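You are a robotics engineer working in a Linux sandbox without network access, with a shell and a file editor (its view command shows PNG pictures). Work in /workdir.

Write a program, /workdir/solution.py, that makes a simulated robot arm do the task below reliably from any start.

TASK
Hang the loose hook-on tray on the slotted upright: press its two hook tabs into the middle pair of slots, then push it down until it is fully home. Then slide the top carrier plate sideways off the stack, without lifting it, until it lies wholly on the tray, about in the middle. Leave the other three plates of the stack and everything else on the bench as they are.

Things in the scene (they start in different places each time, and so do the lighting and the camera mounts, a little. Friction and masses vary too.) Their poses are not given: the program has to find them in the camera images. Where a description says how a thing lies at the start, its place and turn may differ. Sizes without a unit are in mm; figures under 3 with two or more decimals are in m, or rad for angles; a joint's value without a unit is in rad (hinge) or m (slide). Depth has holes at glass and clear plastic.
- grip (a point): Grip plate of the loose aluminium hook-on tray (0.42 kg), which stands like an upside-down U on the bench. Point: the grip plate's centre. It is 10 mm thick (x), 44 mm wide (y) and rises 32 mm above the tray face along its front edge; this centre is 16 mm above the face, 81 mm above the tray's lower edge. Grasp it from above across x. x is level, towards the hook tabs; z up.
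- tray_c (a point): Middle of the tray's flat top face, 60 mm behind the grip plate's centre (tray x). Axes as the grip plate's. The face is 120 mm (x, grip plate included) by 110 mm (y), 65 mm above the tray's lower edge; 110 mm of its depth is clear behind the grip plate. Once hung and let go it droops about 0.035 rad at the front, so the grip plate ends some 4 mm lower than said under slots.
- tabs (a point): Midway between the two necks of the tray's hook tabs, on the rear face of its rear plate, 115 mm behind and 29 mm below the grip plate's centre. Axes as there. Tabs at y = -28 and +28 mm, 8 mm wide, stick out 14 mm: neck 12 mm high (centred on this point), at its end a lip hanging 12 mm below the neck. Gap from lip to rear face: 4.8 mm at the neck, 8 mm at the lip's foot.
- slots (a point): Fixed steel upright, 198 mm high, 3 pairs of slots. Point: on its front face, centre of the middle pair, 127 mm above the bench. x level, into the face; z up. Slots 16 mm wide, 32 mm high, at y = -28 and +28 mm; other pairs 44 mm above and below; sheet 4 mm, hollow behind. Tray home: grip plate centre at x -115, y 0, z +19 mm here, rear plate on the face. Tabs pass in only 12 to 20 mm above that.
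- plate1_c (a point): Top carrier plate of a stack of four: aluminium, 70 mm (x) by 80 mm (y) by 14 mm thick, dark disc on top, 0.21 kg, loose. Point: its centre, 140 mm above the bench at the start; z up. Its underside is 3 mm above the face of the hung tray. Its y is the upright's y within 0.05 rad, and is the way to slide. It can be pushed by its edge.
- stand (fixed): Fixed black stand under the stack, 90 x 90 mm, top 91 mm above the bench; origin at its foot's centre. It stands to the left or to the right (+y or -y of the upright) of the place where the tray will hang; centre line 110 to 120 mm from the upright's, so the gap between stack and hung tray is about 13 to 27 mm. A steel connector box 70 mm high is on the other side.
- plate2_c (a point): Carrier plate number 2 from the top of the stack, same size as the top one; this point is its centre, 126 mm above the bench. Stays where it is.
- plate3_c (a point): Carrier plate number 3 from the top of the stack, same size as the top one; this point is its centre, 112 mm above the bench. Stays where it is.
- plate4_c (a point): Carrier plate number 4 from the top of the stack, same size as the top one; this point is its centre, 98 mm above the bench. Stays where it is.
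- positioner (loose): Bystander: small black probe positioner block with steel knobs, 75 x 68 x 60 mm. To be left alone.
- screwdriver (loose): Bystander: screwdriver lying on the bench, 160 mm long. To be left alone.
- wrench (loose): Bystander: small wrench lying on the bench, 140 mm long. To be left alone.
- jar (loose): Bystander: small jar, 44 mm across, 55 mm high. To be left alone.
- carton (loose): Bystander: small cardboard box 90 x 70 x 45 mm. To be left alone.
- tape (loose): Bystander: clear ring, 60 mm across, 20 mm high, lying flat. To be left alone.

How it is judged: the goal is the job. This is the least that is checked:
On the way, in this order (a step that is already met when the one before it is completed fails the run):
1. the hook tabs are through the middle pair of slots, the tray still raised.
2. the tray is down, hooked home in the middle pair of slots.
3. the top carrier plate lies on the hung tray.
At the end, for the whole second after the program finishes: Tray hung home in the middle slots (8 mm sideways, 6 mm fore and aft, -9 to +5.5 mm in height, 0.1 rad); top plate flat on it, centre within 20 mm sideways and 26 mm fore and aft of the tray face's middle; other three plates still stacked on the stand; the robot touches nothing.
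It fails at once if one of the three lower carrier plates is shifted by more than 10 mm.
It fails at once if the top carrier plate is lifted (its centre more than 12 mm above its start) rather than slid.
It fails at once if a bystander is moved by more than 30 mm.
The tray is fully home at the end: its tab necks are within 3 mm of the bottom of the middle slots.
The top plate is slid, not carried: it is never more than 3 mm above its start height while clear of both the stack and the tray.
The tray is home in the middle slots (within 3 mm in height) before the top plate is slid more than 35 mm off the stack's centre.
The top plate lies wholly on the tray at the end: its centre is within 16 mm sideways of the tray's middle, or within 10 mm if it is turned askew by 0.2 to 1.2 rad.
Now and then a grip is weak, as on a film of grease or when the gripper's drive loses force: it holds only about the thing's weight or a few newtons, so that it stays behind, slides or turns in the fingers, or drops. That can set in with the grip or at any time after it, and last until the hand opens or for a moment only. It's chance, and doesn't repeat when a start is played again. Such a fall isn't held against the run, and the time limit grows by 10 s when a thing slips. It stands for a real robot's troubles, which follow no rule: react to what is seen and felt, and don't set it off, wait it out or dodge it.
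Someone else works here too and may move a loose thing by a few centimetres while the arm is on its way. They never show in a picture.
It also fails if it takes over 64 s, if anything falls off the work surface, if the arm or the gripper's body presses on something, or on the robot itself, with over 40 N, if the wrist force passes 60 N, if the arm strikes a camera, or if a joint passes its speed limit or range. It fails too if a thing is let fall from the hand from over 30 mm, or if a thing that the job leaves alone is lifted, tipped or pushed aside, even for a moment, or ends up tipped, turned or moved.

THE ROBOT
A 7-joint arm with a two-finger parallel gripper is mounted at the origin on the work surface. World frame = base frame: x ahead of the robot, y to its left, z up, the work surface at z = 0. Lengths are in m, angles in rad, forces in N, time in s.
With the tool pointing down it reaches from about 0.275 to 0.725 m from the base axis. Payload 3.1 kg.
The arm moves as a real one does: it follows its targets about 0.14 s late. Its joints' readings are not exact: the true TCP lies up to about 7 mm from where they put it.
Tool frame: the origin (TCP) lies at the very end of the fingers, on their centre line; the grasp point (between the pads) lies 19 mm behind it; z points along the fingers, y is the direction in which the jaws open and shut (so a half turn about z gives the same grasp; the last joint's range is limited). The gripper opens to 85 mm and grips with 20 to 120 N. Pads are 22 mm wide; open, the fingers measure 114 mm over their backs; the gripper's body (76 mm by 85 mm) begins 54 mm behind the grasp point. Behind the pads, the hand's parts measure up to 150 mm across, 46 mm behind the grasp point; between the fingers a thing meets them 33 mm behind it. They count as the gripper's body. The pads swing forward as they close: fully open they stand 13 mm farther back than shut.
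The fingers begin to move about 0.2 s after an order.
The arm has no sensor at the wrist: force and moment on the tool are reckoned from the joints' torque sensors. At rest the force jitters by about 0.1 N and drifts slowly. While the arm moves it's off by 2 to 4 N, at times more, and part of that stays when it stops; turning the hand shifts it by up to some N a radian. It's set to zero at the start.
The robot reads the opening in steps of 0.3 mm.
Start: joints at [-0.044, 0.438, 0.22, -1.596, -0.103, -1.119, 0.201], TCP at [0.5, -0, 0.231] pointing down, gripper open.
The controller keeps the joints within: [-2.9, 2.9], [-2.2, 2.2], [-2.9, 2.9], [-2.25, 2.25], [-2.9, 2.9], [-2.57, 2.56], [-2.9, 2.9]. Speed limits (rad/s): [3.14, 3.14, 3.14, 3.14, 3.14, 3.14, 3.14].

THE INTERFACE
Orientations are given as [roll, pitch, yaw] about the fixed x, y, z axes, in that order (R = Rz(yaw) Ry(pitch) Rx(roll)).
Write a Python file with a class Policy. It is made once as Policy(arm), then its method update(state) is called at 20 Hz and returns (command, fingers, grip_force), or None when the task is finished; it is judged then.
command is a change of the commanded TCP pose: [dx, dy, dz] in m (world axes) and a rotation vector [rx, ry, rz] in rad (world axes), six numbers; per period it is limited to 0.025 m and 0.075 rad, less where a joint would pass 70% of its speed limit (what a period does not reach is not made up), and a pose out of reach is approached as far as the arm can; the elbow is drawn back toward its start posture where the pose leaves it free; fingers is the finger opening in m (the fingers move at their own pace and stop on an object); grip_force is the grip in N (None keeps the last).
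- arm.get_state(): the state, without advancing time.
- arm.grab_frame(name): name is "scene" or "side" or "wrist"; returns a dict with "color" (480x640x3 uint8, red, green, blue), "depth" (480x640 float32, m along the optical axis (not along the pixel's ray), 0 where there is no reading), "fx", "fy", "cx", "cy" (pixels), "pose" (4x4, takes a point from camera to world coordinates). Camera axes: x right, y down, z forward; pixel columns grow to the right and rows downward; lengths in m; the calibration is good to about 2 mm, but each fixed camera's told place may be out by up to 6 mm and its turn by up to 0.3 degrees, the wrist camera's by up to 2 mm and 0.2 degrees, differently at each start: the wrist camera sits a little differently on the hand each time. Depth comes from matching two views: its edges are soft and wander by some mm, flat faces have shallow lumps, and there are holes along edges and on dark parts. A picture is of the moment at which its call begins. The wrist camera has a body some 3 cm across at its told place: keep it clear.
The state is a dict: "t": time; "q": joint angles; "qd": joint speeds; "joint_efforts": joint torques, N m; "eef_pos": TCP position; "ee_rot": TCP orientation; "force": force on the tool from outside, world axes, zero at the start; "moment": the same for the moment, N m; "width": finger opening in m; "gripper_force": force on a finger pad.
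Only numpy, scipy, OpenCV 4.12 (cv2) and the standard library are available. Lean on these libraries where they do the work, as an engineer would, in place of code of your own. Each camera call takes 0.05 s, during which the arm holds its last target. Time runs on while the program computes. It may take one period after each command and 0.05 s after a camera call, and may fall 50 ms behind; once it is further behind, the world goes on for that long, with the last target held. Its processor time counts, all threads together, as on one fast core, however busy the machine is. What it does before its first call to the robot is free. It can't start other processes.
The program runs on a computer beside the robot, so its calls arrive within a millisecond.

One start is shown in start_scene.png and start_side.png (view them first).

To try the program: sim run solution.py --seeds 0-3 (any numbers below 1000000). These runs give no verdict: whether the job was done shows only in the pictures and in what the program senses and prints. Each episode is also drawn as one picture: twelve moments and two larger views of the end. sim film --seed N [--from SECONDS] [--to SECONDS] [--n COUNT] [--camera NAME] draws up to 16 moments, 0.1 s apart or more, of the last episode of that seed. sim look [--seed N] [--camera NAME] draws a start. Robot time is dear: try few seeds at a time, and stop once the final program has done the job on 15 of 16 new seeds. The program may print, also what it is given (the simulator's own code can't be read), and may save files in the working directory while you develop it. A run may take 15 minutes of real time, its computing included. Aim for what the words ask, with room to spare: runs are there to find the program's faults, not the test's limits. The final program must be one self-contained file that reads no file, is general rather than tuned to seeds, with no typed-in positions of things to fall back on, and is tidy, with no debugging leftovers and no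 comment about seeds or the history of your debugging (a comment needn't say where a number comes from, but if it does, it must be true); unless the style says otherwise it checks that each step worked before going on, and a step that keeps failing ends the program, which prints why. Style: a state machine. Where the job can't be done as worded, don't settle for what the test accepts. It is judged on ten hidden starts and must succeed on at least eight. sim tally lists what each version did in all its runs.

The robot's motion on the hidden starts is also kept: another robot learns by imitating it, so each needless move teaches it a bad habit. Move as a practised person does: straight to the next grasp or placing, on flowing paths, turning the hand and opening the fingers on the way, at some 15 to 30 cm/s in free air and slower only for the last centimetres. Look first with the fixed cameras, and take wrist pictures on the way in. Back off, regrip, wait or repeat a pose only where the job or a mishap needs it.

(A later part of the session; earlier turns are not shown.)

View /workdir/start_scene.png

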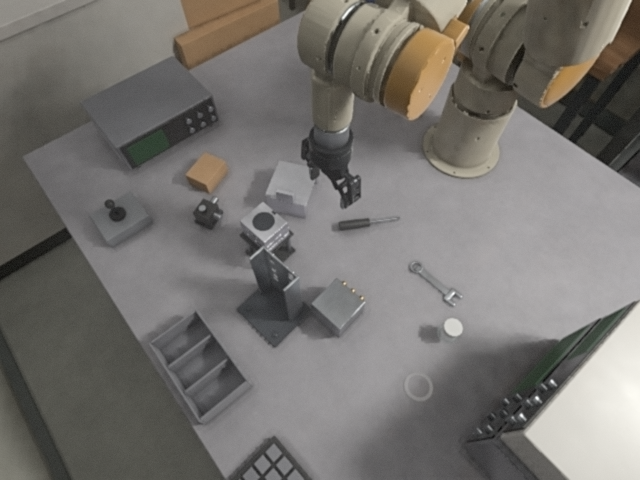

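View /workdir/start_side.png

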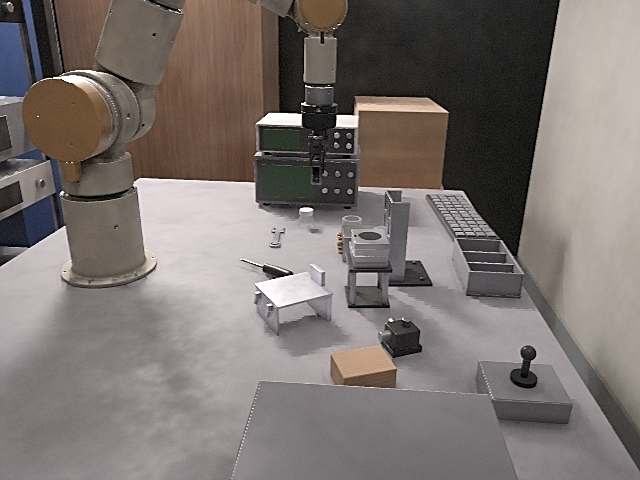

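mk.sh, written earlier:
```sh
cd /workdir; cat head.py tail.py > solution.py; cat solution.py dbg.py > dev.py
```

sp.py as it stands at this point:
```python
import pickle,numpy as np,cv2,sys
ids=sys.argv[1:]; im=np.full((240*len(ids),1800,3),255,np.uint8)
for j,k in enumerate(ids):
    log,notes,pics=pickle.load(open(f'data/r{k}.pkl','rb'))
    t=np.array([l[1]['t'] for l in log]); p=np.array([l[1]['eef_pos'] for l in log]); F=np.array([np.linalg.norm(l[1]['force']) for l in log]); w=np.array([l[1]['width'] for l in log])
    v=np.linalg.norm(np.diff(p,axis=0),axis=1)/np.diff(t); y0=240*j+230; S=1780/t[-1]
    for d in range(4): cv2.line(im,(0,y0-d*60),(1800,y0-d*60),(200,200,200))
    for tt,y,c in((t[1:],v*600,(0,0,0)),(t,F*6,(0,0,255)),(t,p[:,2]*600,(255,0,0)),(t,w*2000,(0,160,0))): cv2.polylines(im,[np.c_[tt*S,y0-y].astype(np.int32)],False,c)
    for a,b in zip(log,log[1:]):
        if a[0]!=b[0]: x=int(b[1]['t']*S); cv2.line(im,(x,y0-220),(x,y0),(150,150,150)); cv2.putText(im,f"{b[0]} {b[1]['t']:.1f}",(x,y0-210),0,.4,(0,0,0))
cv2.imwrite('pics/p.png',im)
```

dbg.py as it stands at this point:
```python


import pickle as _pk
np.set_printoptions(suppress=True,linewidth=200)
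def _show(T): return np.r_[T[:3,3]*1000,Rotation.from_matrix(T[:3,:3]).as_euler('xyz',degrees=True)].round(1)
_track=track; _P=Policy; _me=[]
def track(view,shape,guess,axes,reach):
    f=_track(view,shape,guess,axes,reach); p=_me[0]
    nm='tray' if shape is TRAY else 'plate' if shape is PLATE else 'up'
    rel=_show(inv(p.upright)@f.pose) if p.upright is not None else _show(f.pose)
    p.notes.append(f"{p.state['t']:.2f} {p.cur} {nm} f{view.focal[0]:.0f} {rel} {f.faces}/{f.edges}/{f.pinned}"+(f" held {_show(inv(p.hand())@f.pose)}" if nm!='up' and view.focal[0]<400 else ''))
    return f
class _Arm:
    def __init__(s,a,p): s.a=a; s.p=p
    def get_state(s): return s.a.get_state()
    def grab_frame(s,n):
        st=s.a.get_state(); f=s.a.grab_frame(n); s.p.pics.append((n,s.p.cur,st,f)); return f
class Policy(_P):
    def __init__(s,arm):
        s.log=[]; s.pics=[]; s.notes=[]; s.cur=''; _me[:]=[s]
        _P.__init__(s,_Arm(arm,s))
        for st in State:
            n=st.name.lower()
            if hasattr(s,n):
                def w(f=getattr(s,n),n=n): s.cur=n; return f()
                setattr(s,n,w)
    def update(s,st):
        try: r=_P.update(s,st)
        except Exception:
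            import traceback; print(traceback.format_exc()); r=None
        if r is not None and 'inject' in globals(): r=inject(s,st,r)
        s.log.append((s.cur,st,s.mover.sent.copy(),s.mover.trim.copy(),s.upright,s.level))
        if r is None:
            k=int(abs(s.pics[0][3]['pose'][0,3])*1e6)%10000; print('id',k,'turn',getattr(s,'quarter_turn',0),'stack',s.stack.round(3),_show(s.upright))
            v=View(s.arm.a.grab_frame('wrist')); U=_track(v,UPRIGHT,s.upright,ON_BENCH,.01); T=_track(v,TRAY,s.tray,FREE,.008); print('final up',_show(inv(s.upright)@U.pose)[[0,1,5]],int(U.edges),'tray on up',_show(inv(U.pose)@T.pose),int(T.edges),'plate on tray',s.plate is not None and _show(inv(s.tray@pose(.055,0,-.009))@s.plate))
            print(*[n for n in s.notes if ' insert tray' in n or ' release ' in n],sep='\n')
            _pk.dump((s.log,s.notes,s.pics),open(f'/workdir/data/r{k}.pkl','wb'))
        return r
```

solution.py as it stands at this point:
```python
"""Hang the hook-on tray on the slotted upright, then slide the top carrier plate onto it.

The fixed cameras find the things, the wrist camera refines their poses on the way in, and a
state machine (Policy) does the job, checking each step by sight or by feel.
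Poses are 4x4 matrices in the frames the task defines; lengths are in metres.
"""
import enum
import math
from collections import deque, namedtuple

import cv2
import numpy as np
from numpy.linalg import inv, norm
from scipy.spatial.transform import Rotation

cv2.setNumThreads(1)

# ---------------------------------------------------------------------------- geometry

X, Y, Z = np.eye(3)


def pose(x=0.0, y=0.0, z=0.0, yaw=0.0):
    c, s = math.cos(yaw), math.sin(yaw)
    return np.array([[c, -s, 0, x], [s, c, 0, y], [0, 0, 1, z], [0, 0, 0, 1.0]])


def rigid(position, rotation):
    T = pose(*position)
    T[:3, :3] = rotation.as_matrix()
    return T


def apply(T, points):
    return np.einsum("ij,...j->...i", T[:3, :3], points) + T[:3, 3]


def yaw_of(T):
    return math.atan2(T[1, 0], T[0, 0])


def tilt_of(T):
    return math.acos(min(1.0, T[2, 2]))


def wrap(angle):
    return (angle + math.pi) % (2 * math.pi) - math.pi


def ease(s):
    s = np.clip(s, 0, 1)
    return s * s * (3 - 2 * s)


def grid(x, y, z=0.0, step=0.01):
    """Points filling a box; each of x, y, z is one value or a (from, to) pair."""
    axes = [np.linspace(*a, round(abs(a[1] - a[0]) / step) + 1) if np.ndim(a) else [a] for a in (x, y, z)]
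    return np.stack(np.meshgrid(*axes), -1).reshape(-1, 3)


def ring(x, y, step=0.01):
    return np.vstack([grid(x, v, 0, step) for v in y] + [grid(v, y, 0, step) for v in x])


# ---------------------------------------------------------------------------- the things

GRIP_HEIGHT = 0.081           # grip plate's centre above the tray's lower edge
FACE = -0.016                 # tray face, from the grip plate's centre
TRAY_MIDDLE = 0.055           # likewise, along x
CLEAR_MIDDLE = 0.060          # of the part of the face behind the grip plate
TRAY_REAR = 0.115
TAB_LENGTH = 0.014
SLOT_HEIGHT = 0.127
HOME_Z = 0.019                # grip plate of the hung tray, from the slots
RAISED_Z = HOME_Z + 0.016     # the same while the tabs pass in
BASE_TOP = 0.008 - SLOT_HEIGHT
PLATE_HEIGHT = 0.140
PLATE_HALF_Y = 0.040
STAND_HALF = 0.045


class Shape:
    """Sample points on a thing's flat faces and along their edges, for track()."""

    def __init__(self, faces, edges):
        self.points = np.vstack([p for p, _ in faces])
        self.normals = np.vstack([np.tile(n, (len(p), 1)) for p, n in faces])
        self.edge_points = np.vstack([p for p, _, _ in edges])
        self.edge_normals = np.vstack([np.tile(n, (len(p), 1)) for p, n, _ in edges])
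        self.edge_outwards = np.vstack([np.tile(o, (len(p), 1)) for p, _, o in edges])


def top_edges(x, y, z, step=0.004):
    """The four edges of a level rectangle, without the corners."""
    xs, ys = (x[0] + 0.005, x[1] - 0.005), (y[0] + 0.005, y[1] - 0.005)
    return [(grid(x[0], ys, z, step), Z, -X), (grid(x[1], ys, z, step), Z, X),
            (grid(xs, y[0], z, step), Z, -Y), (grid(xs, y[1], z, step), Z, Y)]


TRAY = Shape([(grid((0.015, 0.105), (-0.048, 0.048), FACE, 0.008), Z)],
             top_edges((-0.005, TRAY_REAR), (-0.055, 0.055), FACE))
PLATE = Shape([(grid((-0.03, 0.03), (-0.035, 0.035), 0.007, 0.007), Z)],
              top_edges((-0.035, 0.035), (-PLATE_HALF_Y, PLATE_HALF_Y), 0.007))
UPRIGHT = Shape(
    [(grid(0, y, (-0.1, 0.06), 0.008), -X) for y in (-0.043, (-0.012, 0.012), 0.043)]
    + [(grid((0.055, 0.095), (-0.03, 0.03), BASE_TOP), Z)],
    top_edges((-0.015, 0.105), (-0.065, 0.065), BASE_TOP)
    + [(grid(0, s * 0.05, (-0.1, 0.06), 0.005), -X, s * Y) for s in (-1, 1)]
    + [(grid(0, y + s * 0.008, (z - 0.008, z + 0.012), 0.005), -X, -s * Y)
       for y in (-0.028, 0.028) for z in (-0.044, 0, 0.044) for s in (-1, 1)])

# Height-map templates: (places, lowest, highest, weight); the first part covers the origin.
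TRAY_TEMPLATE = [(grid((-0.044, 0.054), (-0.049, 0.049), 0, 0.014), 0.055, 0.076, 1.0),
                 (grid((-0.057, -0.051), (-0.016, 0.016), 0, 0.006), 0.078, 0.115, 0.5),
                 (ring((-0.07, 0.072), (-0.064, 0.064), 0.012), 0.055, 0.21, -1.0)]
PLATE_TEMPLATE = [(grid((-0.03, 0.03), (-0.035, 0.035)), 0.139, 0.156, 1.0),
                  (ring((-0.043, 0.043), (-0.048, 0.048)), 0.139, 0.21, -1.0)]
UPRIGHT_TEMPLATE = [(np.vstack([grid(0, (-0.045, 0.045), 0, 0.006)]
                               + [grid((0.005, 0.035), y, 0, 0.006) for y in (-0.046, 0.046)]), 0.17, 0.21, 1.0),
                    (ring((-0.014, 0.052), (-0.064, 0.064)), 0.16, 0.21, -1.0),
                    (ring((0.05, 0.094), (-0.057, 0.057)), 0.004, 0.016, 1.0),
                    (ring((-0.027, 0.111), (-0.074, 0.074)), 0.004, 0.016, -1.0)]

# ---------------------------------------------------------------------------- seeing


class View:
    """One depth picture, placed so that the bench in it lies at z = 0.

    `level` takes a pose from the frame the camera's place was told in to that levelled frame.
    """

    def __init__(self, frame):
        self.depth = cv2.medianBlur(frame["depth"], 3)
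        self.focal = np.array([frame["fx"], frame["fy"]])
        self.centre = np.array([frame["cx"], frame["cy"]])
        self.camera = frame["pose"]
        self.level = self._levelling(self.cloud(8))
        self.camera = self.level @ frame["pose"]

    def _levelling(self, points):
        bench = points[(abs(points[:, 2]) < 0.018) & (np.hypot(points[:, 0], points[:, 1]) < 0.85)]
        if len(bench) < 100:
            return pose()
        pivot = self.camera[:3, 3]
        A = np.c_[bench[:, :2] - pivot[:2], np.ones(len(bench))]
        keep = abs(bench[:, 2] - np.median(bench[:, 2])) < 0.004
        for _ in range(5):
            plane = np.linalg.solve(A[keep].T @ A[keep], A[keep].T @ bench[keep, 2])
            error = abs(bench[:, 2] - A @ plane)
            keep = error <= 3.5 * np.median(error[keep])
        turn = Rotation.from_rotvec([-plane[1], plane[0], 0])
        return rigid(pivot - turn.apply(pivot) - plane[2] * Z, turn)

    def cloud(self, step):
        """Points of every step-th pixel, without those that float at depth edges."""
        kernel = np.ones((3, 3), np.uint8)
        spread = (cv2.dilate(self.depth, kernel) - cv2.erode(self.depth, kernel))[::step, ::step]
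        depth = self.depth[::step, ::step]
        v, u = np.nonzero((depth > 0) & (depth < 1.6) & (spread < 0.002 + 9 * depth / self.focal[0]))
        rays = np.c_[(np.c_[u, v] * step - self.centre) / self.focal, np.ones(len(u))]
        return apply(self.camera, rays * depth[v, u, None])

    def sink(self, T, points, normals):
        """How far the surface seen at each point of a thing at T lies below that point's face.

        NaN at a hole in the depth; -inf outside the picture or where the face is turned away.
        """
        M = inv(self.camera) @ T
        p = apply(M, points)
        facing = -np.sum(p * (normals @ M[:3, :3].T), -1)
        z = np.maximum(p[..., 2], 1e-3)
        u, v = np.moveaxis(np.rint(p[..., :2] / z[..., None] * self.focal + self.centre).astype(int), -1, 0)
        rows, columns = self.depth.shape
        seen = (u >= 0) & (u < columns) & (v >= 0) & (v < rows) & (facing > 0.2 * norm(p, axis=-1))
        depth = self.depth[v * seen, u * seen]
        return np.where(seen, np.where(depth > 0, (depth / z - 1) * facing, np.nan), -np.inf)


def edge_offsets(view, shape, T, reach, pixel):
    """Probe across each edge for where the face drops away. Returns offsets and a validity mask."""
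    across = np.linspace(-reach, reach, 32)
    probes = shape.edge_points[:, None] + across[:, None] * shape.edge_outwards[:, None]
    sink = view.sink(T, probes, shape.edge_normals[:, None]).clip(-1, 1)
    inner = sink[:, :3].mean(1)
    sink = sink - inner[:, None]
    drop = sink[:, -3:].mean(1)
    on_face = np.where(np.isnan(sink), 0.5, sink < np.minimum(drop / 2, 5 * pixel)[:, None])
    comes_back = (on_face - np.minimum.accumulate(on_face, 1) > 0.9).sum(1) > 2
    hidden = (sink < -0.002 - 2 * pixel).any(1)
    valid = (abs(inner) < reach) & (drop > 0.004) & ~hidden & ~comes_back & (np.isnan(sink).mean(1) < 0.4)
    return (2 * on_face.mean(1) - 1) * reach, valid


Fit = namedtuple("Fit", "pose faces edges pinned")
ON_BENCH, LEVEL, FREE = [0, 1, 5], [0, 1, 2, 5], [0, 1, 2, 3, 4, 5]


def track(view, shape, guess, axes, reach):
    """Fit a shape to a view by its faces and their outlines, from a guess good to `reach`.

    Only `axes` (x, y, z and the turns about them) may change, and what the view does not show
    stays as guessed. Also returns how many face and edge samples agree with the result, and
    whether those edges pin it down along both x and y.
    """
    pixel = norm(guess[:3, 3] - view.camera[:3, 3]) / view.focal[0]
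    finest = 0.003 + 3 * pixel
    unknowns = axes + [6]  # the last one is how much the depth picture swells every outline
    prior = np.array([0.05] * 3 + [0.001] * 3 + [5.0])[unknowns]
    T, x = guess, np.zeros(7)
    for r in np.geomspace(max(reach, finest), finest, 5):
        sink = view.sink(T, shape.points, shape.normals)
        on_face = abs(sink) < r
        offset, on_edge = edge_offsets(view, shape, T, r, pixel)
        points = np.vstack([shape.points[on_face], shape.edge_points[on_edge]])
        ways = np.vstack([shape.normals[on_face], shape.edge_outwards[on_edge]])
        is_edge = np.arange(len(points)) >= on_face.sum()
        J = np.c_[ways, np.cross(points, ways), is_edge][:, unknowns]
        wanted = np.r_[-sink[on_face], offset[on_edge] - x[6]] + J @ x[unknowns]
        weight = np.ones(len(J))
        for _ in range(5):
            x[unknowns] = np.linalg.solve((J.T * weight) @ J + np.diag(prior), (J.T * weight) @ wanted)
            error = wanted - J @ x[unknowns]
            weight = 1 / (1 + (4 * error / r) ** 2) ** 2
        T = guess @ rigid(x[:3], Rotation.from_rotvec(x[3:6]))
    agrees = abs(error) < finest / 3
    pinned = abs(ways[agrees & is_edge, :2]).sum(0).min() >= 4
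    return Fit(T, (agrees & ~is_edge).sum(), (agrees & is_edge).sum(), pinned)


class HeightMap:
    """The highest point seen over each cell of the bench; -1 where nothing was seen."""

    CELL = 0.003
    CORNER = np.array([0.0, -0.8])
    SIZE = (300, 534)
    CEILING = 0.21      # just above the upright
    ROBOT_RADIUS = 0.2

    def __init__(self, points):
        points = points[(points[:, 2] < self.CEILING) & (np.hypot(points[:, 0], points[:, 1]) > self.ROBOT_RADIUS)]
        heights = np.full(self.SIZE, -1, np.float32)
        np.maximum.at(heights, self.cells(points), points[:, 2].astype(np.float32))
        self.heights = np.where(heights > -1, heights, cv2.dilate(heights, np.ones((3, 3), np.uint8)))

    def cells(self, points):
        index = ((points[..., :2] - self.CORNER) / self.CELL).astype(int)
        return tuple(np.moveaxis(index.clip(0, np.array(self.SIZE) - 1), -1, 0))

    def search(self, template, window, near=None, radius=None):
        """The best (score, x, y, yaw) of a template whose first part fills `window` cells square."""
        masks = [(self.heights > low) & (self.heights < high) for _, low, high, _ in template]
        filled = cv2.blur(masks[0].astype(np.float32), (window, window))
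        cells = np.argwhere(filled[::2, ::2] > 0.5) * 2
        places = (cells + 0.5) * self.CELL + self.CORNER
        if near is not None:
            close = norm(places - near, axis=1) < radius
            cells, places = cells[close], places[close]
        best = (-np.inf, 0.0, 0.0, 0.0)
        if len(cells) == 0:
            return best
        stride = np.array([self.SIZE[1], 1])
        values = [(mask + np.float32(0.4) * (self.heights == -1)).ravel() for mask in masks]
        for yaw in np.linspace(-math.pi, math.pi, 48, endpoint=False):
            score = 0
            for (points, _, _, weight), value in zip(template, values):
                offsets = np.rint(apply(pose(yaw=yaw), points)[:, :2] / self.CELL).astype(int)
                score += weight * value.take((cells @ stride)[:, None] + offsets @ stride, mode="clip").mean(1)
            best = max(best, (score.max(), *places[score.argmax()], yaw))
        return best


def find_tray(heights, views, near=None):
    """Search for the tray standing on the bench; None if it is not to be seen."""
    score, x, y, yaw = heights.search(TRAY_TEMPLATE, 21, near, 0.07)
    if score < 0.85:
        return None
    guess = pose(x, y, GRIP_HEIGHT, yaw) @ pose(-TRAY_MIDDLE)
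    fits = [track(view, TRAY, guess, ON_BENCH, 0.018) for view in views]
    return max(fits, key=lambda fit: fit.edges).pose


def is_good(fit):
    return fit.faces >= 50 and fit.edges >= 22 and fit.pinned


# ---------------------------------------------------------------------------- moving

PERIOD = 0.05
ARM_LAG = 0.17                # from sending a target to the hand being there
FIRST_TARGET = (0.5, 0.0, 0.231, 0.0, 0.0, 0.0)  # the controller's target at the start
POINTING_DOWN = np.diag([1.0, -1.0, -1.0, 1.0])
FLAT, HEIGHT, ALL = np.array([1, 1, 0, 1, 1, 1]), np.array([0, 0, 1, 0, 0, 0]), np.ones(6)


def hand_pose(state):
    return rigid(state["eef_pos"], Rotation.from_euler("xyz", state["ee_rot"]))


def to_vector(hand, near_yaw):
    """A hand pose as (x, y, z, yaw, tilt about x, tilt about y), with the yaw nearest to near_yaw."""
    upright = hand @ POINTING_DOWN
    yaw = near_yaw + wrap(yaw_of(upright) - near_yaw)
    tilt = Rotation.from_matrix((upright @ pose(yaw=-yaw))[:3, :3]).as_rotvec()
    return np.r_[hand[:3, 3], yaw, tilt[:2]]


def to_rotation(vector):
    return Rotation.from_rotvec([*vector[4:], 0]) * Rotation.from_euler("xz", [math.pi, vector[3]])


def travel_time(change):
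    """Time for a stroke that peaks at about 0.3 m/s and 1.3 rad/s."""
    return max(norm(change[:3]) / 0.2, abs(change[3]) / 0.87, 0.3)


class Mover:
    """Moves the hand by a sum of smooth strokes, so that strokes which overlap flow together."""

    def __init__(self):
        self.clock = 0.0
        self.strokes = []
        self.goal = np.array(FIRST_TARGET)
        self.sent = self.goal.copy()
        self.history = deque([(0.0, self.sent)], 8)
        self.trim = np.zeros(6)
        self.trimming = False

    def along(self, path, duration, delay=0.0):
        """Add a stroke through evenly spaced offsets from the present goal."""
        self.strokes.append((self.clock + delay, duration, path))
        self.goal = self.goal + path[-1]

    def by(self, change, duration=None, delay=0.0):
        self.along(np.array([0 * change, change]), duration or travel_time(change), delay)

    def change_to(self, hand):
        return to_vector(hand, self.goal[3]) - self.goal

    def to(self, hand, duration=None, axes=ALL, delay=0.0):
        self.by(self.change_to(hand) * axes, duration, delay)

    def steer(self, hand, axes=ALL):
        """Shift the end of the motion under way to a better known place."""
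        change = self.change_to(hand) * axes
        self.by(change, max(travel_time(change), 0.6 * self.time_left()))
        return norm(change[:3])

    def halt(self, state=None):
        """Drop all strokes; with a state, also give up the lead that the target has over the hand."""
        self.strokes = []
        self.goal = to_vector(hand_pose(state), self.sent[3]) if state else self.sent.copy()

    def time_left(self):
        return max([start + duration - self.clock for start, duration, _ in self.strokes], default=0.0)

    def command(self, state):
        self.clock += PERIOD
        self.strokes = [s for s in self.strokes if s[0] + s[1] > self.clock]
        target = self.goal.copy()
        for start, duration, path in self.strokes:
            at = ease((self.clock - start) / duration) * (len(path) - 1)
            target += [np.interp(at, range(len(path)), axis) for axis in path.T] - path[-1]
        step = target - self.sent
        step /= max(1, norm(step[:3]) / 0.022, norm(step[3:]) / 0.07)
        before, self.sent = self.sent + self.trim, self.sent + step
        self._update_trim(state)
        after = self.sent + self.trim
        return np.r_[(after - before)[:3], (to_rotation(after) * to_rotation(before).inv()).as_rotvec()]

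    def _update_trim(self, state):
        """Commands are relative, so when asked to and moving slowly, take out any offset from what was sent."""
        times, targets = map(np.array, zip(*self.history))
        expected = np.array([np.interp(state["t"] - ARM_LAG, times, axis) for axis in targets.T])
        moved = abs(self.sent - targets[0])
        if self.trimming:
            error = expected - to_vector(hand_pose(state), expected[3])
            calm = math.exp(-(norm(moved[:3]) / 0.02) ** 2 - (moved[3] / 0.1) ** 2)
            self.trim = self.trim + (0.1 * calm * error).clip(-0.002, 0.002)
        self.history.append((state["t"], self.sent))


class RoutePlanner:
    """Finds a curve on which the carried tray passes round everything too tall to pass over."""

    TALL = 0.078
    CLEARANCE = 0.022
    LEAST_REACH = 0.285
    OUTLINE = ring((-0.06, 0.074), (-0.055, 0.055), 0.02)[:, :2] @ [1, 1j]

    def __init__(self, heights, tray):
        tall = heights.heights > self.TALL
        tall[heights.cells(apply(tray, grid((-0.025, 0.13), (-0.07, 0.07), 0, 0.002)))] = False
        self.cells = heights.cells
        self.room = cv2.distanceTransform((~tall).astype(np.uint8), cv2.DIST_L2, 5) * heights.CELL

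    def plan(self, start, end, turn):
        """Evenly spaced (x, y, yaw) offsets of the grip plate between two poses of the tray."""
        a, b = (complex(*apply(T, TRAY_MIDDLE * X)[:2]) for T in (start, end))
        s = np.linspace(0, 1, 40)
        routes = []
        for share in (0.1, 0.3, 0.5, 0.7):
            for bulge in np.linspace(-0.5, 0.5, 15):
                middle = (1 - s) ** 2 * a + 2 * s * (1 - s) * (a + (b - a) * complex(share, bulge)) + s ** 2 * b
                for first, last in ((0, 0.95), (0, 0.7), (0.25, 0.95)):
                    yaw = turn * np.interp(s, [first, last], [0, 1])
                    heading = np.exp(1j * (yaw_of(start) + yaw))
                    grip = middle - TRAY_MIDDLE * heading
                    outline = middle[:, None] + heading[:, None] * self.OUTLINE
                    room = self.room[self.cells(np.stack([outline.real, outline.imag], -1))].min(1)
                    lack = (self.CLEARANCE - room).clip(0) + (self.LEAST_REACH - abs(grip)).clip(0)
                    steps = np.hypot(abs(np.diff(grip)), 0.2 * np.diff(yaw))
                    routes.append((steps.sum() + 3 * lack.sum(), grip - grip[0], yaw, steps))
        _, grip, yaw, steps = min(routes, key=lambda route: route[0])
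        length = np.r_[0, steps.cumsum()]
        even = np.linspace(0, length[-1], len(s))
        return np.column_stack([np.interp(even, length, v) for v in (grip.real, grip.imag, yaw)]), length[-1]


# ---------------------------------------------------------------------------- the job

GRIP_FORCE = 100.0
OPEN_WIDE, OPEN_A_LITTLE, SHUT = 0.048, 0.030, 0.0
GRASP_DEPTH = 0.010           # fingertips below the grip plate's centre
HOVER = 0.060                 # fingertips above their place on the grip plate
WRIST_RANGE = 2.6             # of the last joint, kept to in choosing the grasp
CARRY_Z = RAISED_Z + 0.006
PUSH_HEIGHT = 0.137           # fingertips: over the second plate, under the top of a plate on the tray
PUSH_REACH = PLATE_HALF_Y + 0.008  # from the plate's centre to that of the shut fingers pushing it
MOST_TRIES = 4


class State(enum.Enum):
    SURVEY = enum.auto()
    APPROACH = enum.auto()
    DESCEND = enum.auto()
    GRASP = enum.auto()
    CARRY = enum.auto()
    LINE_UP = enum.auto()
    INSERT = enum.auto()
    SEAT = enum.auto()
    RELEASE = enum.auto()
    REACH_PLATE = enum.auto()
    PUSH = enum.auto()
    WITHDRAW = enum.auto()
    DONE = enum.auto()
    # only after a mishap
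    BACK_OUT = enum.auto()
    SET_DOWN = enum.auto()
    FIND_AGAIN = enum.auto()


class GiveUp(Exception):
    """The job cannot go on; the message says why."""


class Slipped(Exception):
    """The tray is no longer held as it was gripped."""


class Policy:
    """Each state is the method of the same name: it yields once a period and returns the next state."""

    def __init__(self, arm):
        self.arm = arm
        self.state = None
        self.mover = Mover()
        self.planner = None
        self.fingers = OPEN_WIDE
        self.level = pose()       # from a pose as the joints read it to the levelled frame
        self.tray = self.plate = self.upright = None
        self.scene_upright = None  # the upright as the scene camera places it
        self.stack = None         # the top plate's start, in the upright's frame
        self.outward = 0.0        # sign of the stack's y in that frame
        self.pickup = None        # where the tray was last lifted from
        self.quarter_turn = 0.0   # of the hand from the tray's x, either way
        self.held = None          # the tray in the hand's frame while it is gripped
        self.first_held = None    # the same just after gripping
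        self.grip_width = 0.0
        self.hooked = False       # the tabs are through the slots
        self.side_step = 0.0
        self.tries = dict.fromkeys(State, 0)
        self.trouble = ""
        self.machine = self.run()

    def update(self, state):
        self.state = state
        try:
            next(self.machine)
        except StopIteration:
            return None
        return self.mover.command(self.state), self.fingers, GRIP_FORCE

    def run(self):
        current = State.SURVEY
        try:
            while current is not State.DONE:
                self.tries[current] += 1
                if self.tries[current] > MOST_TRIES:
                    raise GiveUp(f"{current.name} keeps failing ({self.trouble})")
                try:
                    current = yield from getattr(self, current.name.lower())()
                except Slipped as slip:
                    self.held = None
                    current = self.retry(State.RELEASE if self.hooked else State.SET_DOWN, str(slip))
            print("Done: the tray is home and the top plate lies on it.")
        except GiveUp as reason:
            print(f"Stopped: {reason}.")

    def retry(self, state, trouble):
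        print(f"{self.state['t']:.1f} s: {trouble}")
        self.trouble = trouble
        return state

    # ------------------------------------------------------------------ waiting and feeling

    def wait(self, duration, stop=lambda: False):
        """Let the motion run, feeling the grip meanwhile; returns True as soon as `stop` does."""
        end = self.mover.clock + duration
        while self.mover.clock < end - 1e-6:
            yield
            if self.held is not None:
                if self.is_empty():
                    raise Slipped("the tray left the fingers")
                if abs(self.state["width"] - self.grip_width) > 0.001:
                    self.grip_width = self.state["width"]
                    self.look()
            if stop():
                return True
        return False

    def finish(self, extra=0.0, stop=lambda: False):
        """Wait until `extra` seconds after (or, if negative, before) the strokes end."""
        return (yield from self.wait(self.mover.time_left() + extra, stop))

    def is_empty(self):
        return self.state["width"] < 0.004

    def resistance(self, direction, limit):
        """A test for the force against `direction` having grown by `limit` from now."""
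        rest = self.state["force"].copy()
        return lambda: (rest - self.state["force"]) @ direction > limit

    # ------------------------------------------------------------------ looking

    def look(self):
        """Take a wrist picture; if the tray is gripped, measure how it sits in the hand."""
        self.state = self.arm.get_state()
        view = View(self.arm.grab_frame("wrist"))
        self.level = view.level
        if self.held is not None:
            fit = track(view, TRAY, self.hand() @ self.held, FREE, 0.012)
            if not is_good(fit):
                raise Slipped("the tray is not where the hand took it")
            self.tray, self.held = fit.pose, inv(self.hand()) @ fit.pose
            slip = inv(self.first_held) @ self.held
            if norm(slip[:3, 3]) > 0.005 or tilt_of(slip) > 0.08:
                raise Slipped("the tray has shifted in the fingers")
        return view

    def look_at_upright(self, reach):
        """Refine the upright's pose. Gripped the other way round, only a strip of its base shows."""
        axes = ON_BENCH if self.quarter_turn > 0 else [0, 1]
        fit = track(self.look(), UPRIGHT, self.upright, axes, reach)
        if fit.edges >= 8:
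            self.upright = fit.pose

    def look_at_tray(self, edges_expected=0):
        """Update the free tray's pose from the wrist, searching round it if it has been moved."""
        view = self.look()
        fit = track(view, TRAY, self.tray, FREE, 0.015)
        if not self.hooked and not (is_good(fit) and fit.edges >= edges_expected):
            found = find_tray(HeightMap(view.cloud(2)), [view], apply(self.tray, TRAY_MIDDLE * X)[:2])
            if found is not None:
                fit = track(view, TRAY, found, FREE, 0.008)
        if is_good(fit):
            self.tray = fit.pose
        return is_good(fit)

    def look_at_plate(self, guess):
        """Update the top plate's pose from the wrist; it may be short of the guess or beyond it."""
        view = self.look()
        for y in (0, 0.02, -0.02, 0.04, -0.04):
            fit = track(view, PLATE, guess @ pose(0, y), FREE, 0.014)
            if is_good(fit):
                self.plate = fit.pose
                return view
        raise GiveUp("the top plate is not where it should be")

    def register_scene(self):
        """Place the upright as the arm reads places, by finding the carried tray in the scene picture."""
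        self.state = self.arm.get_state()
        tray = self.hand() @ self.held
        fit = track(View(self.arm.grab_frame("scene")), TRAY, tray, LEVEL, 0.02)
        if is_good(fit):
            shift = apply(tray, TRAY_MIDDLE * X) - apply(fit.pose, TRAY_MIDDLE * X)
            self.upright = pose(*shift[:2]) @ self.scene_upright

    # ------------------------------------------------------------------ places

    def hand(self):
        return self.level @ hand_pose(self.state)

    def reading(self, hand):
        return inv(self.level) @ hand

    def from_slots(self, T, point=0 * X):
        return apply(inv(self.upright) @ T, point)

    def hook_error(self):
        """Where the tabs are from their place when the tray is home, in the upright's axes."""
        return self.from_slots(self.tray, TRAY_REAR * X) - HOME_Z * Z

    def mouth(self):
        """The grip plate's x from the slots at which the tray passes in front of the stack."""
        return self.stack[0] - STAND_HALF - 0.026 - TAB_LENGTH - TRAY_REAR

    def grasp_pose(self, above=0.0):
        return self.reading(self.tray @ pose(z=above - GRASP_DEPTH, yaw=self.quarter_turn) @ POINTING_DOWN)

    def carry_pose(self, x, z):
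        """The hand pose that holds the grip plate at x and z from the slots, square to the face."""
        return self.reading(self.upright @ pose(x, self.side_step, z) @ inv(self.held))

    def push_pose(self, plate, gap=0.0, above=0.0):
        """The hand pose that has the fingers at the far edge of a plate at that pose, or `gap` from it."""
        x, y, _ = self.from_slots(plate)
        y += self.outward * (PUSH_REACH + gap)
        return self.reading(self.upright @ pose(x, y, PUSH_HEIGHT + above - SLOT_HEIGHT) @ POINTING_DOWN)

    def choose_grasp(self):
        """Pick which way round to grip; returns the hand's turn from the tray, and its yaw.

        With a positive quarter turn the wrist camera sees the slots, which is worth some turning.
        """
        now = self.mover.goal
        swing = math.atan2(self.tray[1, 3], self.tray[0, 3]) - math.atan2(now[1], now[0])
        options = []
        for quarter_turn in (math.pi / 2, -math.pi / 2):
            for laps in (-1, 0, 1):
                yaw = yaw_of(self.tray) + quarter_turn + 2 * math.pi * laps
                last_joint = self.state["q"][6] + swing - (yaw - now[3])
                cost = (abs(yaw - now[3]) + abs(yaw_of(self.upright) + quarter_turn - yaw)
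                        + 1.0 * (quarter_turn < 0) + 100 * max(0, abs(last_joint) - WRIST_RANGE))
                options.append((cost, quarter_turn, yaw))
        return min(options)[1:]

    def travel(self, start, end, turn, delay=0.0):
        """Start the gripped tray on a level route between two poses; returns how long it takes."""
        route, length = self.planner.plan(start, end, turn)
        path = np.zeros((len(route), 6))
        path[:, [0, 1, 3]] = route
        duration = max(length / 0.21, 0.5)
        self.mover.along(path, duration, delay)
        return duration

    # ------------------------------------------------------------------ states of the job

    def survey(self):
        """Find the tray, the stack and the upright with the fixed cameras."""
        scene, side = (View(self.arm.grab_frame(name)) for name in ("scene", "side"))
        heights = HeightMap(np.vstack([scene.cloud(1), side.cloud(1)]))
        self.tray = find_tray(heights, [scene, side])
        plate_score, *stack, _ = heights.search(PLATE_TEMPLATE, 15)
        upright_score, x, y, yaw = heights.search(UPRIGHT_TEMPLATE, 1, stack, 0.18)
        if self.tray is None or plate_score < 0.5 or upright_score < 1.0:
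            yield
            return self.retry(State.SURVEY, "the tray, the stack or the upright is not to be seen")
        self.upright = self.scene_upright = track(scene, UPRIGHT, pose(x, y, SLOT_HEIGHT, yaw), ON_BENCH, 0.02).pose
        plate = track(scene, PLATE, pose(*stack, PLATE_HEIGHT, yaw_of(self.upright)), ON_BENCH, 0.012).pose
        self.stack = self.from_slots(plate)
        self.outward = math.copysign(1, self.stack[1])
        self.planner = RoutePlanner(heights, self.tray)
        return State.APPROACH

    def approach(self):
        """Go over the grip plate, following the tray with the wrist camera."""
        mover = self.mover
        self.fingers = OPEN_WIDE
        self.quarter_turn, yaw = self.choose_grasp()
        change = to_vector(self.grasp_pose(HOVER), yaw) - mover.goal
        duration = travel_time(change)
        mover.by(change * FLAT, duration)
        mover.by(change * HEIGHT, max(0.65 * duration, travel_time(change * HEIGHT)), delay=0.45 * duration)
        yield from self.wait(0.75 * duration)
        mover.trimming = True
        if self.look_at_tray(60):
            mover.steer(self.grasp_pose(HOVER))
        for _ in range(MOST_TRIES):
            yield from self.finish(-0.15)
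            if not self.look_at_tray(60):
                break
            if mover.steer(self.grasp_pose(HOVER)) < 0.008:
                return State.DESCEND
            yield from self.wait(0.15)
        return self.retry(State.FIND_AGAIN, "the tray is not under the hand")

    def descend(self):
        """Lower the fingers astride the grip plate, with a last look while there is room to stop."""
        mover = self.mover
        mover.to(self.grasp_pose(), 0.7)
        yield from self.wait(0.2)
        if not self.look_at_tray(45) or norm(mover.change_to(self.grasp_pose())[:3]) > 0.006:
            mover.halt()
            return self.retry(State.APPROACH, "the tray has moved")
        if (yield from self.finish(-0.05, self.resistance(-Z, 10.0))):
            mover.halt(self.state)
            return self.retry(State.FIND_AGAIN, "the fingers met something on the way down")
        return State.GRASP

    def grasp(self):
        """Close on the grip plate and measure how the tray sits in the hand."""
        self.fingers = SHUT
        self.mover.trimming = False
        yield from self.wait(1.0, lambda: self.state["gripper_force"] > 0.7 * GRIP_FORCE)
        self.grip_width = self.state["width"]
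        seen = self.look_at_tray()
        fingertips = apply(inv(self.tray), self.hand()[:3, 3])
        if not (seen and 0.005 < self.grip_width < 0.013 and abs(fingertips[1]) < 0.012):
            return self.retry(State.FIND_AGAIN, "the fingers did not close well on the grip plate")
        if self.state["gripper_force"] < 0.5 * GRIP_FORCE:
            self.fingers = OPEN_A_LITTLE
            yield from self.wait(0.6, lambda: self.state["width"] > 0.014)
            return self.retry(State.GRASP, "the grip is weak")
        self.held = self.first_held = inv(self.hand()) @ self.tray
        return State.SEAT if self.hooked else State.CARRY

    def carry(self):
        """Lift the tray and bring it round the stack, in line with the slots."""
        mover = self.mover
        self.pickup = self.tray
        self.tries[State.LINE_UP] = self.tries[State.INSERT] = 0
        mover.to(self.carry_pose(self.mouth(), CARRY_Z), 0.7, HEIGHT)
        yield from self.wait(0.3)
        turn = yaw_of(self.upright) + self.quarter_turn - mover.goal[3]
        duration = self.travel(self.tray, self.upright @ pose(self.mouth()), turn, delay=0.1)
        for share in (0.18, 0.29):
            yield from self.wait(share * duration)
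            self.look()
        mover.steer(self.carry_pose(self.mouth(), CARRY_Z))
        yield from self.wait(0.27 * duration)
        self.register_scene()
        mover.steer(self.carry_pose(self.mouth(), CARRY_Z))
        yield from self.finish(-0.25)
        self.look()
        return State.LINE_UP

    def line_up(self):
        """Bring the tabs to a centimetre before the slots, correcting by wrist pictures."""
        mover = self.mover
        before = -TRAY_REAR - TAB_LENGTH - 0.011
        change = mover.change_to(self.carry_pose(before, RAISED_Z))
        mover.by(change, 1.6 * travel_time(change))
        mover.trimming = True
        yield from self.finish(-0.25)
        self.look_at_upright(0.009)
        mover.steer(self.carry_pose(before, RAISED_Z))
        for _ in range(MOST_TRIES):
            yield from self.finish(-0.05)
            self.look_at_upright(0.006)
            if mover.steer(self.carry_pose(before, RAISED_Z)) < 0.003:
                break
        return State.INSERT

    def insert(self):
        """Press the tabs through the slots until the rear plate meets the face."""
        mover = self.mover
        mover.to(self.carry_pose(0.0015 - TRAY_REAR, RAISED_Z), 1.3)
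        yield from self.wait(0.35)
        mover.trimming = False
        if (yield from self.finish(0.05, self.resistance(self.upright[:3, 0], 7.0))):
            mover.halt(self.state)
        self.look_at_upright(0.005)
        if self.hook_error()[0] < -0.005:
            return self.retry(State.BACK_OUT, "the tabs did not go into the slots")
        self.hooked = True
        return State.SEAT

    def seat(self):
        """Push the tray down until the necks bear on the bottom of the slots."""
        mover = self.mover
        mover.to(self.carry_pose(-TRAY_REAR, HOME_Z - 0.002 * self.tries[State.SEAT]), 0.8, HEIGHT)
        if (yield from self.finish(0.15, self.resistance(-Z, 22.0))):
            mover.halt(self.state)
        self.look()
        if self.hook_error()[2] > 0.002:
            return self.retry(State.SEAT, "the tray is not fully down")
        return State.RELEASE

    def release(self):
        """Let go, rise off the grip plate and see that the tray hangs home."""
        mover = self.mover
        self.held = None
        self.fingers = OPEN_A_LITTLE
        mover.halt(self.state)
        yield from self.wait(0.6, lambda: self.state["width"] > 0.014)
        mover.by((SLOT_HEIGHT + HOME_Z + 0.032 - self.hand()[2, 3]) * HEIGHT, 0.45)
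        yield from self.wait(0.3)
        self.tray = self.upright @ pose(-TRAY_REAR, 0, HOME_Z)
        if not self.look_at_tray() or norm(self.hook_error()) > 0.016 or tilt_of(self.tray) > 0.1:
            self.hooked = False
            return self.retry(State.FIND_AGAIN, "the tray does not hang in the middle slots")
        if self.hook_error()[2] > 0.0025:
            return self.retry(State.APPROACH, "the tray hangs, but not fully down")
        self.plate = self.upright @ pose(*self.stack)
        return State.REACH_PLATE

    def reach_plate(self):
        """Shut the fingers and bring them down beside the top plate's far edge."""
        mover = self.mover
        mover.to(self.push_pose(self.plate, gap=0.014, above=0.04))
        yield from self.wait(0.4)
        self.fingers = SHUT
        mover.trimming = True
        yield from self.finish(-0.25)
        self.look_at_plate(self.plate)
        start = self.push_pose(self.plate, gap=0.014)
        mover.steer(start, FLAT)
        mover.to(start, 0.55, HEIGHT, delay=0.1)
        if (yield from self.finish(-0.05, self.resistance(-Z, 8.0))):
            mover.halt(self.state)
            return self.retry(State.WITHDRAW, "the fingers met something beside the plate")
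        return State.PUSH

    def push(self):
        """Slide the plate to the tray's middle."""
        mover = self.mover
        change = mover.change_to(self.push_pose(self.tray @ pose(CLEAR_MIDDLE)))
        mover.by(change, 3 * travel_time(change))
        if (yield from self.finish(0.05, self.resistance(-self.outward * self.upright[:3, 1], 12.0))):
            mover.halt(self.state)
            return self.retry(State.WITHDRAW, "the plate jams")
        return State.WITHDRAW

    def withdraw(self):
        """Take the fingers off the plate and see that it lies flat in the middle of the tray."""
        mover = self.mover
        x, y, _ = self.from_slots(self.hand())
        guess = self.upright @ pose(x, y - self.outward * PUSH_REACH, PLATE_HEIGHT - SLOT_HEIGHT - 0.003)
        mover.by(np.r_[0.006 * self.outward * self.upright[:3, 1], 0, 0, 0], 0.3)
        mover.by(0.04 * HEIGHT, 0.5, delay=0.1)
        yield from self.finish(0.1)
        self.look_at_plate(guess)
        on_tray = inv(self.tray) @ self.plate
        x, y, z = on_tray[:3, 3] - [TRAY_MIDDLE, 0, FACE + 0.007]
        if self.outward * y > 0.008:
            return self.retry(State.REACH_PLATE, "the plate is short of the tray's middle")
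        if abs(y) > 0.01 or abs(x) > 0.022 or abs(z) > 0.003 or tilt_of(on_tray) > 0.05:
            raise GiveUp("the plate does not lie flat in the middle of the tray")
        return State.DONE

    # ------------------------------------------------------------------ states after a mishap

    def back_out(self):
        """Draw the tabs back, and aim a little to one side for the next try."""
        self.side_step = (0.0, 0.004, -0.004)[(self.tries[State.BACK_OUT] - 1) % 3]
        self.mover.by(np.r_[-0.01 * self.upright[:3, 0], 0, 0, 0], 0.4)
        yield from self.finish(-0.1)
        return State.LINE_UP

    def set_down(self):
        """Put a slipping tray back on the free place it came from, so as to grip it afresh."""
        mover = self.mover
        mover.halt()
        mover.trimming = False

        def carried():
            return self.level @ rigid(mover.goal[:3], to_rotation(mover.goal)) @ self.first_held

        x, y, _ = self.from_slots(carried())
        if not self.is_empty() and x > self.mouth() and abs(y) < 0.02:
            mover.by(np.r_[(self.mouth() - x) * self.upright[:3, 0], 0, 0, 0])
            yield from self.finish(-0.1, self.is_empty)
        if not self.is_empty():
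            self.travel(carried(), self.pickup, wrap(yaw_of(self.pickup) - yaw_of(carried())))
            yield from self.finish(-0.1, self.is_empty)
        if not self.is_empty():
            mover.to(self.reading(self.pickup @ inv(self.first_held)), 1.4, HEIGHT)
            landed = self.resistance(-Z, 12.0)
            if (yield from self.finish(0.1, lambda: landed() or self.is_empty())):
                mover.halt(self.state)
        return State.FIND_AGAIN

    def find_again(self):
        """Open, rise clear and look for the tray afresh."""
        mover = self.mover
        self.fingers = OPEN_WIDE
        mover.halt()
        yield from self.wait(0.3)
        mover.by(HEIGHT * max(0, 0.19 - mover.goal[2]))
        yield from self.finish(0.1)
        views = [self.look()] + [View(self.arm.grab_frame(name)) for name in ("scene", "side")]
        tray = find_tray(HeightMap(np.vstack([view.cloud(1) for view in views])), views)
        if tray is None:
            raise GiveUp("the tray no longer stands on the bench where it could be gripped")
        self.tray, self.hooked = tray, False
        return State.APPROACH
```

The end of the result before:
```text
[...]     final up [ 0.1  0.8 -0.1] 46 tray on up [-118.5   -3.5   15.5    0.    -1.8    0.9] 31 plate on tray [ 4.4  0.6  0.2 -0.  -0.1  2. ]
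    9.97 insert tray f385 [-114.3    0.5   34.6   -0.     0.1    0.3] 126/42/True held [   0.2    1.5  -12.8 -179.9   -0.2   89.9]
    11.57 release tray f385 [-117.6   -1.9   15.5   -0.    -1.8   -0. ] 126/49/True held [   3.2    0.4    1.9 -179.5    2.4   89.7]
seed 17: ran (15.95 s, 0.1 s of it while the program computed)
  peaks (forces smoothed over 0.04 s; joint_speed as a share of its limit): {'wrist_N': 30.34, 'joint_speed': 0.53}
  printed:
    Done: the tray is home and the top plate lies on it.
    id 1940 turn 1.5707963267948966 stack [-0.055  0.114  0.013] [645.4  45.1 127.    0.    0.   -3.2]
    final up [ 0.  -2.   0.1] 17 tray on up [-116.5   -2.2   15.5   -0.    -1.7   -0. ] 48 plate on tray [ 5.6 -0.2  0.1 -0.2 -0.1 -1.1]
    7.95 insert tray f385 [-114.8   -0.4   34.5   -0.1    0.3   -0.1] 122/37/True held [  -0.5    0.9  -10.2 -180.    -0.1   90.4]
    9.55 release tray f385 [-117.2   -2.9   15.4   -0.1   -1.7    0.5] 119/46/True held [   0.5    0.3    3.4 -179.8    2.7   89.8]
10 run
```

```bash
cd /workdir; export OPENBLAS_NUM_THREADS=1; sed -i 's/GRASP_DEPTH = 0.010/GRASP_DEPTH = 0.009/' tail.py; sh mk.sh
cat > inj.py <<'E'

_F={'2316':('carry',1.6,'drop'),'6555':('carry',1.3,'loose'),'2167':('line_up',0.6,'drop'),'3746':('insert',0,'aim'),'5516':('seat',0.1,'drop'),'3177':('carry',0.0,'drop')}
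_S={}
def inject(s,st,r):
    k=str(int(abs(s.pics[0][3]['pose'][0,3])*1e6)%10000); when,dt,kind=_F[k]
    if s.cur==when: _S.setdefault('t',st['t'])
    if 't' not in _S: return r
    e=st['t']-_S['t']-dt
    if kind=='aim':
        if not _S.get('d'): _S['d']=1; s.mover.by(np.r_[.008*s.upright[:3,1],0,0,0],.25)
        return r
    if kind=='drop' and 0<=e<(.5 if dt==0 else .3): return r[0],.014,r[2]
    if kind=='loose' and 0<=e<.04: return r[0],.0098,20
    return r
E
cat dev.py inj.py > devi.py; sim run devi.py --seeds 8-13
cat > cl.py <<'E'
import pickle,sys,numpy as np
from solution import *
import solution
for k in sys.argv[1:]:
    log,notes,pics=pickle.load(open(f'data/r{k}.pkl','rb'))
    n=[x for x in notes if 'reach_plate plate' in x][-1]; st=np.array(n.split('[')[1].split(']')[0].split(),float)[:2]/1000
    h=np.array([x for x in notes if 'insert tray' in x][-1].split('[')[2].strip(']').split(),float); held=rigid(h[:3]/1000,Rotation.from_euler('xyz',h[3:],degrees=True))
    U=[l for l in log if l[0]=='seat'][0][4]; out=np.vstack([ring((-.005,.115),(-.055,.055),.005),[[.129,.032,0],[.129,-.032,0]]]); r={}
    for c,s,_,_,_,L in log:
        if c in('carry','line_up'):
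            p=apply(inv(U)@L@hand_pose(s)@held,out)[:,:2]; q=np.abs(p-st)-.045; r.setdefault(c,[]).append(norm(q.clip(0),axis=1).min())
    z=[(L@hand_pose(s))[2,3] for c,s,_,_,_,L in log if c=='push'][8:]
    print(k,'start gap %.0f carry %.0f line %.0f'%(r['carry'][0]*1e3,min(r['carry'])*1e3,min(r['line_up'])*1e3),'push z %.1f %.1f'%(min(z)*1e3,max(z)*1e3),'q7 %.2f'%max(abs(l[1]['q'][6]) for l in log),'rmin %.3f'%min(norm(l[1]['eef_pos'][:2]) for l in log),'trim',np.abs([l[3][:3] for l in log]).max(0).round(4)*1e3, 'looks',sum('line_up up' in x for x in notes))
E
python3 cl.py 8318 7542 5113 5341 672 3259 7784 970 3314 1940
```

```text
seed 8: ran (20.35 s, 0.2 s of it while the program computed)
  peaks (forces smoothed over 0.04 s; joint_speed as a share of its limit): {'wrist_N': 21.4, 'joint_speed': 0.43}; upsets: ['bracket was moved 16 mm at 2.0 s']
  printed:
    6.1 s: the tray is not where the hand took it
    Done: the tray is home and the top plate lies on it.
    id 2316 turn -1.5707963267948966 stack [-0.052  0.113  0.013] [587.6  86.5 127.    0.    0.    7.3]
    final up [ 1.7  0.7 -0.7] 18 tray on up [-118.    -1.9   14.9   -0.1   -1.8    0.6] 48 plate on tray [ 4.8 -1.7  0.  -0.2  0.1 -0.1]
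    12.35 insert tray f385 [-113.     0.8   34.6    0.1    0.    -0.1] 108/34/True held [  -0.9    0.9   -8.9 -179.9   -0.3  -90. ]
    13.95 release tray f385 [-116.8   -0.4   15.     0.1   -1.9   -0.2] 113/47/True held [  -1.3    0.3    3.8 -179.8    2.3  -89.8]
seed 9: ran (18.9 s, 0.25 s of it while the program computed)
  peaks (forces smoothed over 0.04 s; joint_speed as a share of its limit): {'wrist_N': 18.54, 'joint_speed': 0.45}; upsets: ['bracket was moved 22 mm at 1.3 s']
  printed:
    3.4 s: the tray left the fingers
    Done: the tray is home and the top plate lies on it.
    id 6555 turn 1.5707963267948966 stack [-0.052  0.118  0.013] [686.4 125.9 127.    0.    0.    7. ]
    final up [ 0.  -1.  -0.5] 19 tray on up [-118.8   -4.1   15.1   -0.3   -1.8    0.6] 48 plate on tray [ 4.9 -0.7  0.2 -0.1 -0.2 -0.4]
    10.75 insert tray f385 [-114.6   -1.2   34.7    0.     0.2    0.2] 125/39/True held [  -0.5    2.    -8.6 -180.    -0.3   90. ]
    12.40 release tray f385 [-117.3   -2.1   15.3   -0.1   -1.6   -0.1] 123/49/True held [   1.5    2.     3.7 -179.7    2.3   89.9]
seed 10: ran (19.86 s, 0.21 s of it while the program computed)
  peaks (forces smoothed over 0.04 s; joint_speed as a share of its limit): {'wrist_N': 22.72, 'joint_speed': 0.57}
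  printed:
    5.5 s: the tray is not where the hand took it
    Done: the tray is home and the top plate lies on it.
    id 2167 turn 1.5707963267948966 stack [-0.055 -0.109  0.013] [669.1  57.5 127.    0.    0.   -8.4]
    final up [ 0.7  0.8 -0. ] 47 tray on up [-118.1   -1.3   14.9    0.1   -1.9    0.7] 27 plate on tray [ 6.2  1.6  0.1 -0.1 -0.   1. ]
    11.91 insert tray f385 [-114.8   -0.2   34.3   -0.1    0.2    0.2] 127/41/True held [   0.2   -0.1   -8.2 -179.9   -0.2   89.8]
    13.51 release tray f385 [-117.4   -0.7   15.2   -0.    -1.7    0.3] 124/49/True held [   1.5   -1.3    4.8 -179.5    2.3   90.1]
seed 11: ran (18.37 s, 0.07 s of it while the program computed)
  peaks (forces smoothed over 0.04 s; joint_speed as a share of its limit): {'wrist_N': 28.92, 'joint_speed': 0.54}
  printed:
    8.1 s: the tabs did not go into the slots
    Done: the tray is home and the top plate lies on it.
    id 3746 turn 1.5707963267948966 stack [-0.057  0.118  0.013] [549.5 -18.6 127.    0.    0.  -11.2]
    final up [ 0.  -0.4  0.4] 20 tray on up [-119.7    1.7   15.6   -0.2   -1.8   -0.6] 49 plate on tray [ 3.8  0.9  0.3 -0.  -0.  -0.4]
    8.07 insert tray f385 [-128.3    8.9   34.5   -0.1    0.5    0.4] 126/66/True held [  -0.3    1.5   -9.  -179.9   -0.2   89.9]
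    10.37 insert tray f385 [-115.2   -1.    34.5    0.1    0.3    0.2] 128/41/True held [  -0.7    2.    -9.1 -179.8   -0.1   89.7]
    11.97 release tray f385 [-117.6   -0.3   15.6   -0.1   -1.8    0.2] 126/49/True held [   1.4    1.8    5.3 -179.8    2.7   89.3]
seed 12: stopped at 9.14 s: the force at the wrist passed 60 N (9.14 s)
  peaks (forces smoothed over 0.04 s; joint_speed as a share of its limit): {'wrist_N': 61.15, 'joint_speed': 0.52}
  printed:
    9.1 s: the tray has shifted in the fingers
seed 13: ran (21.48 s, 0.23 s of it while the program computed)
  peaks (forces smoothed over 0.04 s; joint_speed as a share of its limit): {'wrist_N': 21.63, 'joint_speed': 0.49}; upsets: ['bracket was moved 32 mm at 1.5 s']
  printed:
    4.5 s: the tray is not where the hand took it
    Done: the tray is home and the top plate lies on it.
    id 3177 turn -1.5707963267948966 stack [-0.046 -0.111  0.013] [575.3  80.4 127.    0.    0.   -5.7]
    final up [ 3.4 -1.7  0.1] 39 tray on up [-117.5   -1.3   14.6    0.3   -2.1   -0. ] 46 plate on tray [ 9.9 -3.7 -0.  -0.  -0.  -0.3]
    13.48 insert tray f385 [-113.6    0.1   34.8   -0.     0.    -0. ] 109/37/True held [  -0.2    2.9   -8.7 -179.9   -0.4  -90.3]
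    15.13 release tray f385 [-117.4   -2.1   15.     0.1   -1.8    0.3] 111/50/True held [  -1.7    1.5    5.2 -179.6    2.   -90.6]
seed 8 drawn, picture: /workdir/pics/film_36_8.png
seed 9 drawn, picture: /workdir/pics/film_36_9.png
seed 10 drawn, picture: /workdir/pics/film_36_10.png
seed 11 drawn, picture: /workdir/pics/film_36_11.png
seed 12 drawn, picture: /workdir/pics/film_36_12.png
seed 13 drawn, picture: /workdir/pics/film_36_13.png
6 run
8318 start gap 256 carry 26 line 13 push z 136.4 136.9 q7 2.32 rmin 0.345 trim [0.7 0.5 0.5] looks 2
7542 start gap 147 carry 27 line 20 push z 136.6 137.1 q7 2.02 rmin 0.379 trim [0.5 0.6 0.4] looks 2
5113 start gap 196 carry 35 line 16 push z 134.7 140.2 q7 0.78 rmin 0.364 trim [0.4 0.6 0.3] looks 2
5341 start gap 456 carry 64 line 12 push z 132.4 137.7 q7 2.04 rmin 0.437 trim [0.4 0.6 0.7] looks 2
672 start gap 271 carry 54 line 11 push z 134.0 137.3 q7 1.90 rmin 0.329 trim [0.3 0.7 0.5] looks 2
3259 start gap 337 carry 34 line 15 push z 134.5 140.1 q7 0.80 rmin 0.290 trim [0.4 0.7 0.4] looks 2
7784 start gap 436 carry 47 line 12 push z 134.0 137.3 q7 1.80 rmin 0.350 trim [0.3 0.6 0.4] looks 2
970 start gap 510 carry 61 line 10 push z 133.4 138.3 q7 0.93 rmin 0.328 trim [0.6 0.3 0.6] looks 2
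3314 start gap 141 carry 24 line 5 push z 134.1 137.9 q7 1.36 rmin 0.348 trim [0.4 0.7 0.4] looks 2
1940 start gap 300 carry 67 line 10 push z 132.8 137.9 q7 2.07 rmin 0.391 trim [0.7 0.7 0.6] looks 2
```

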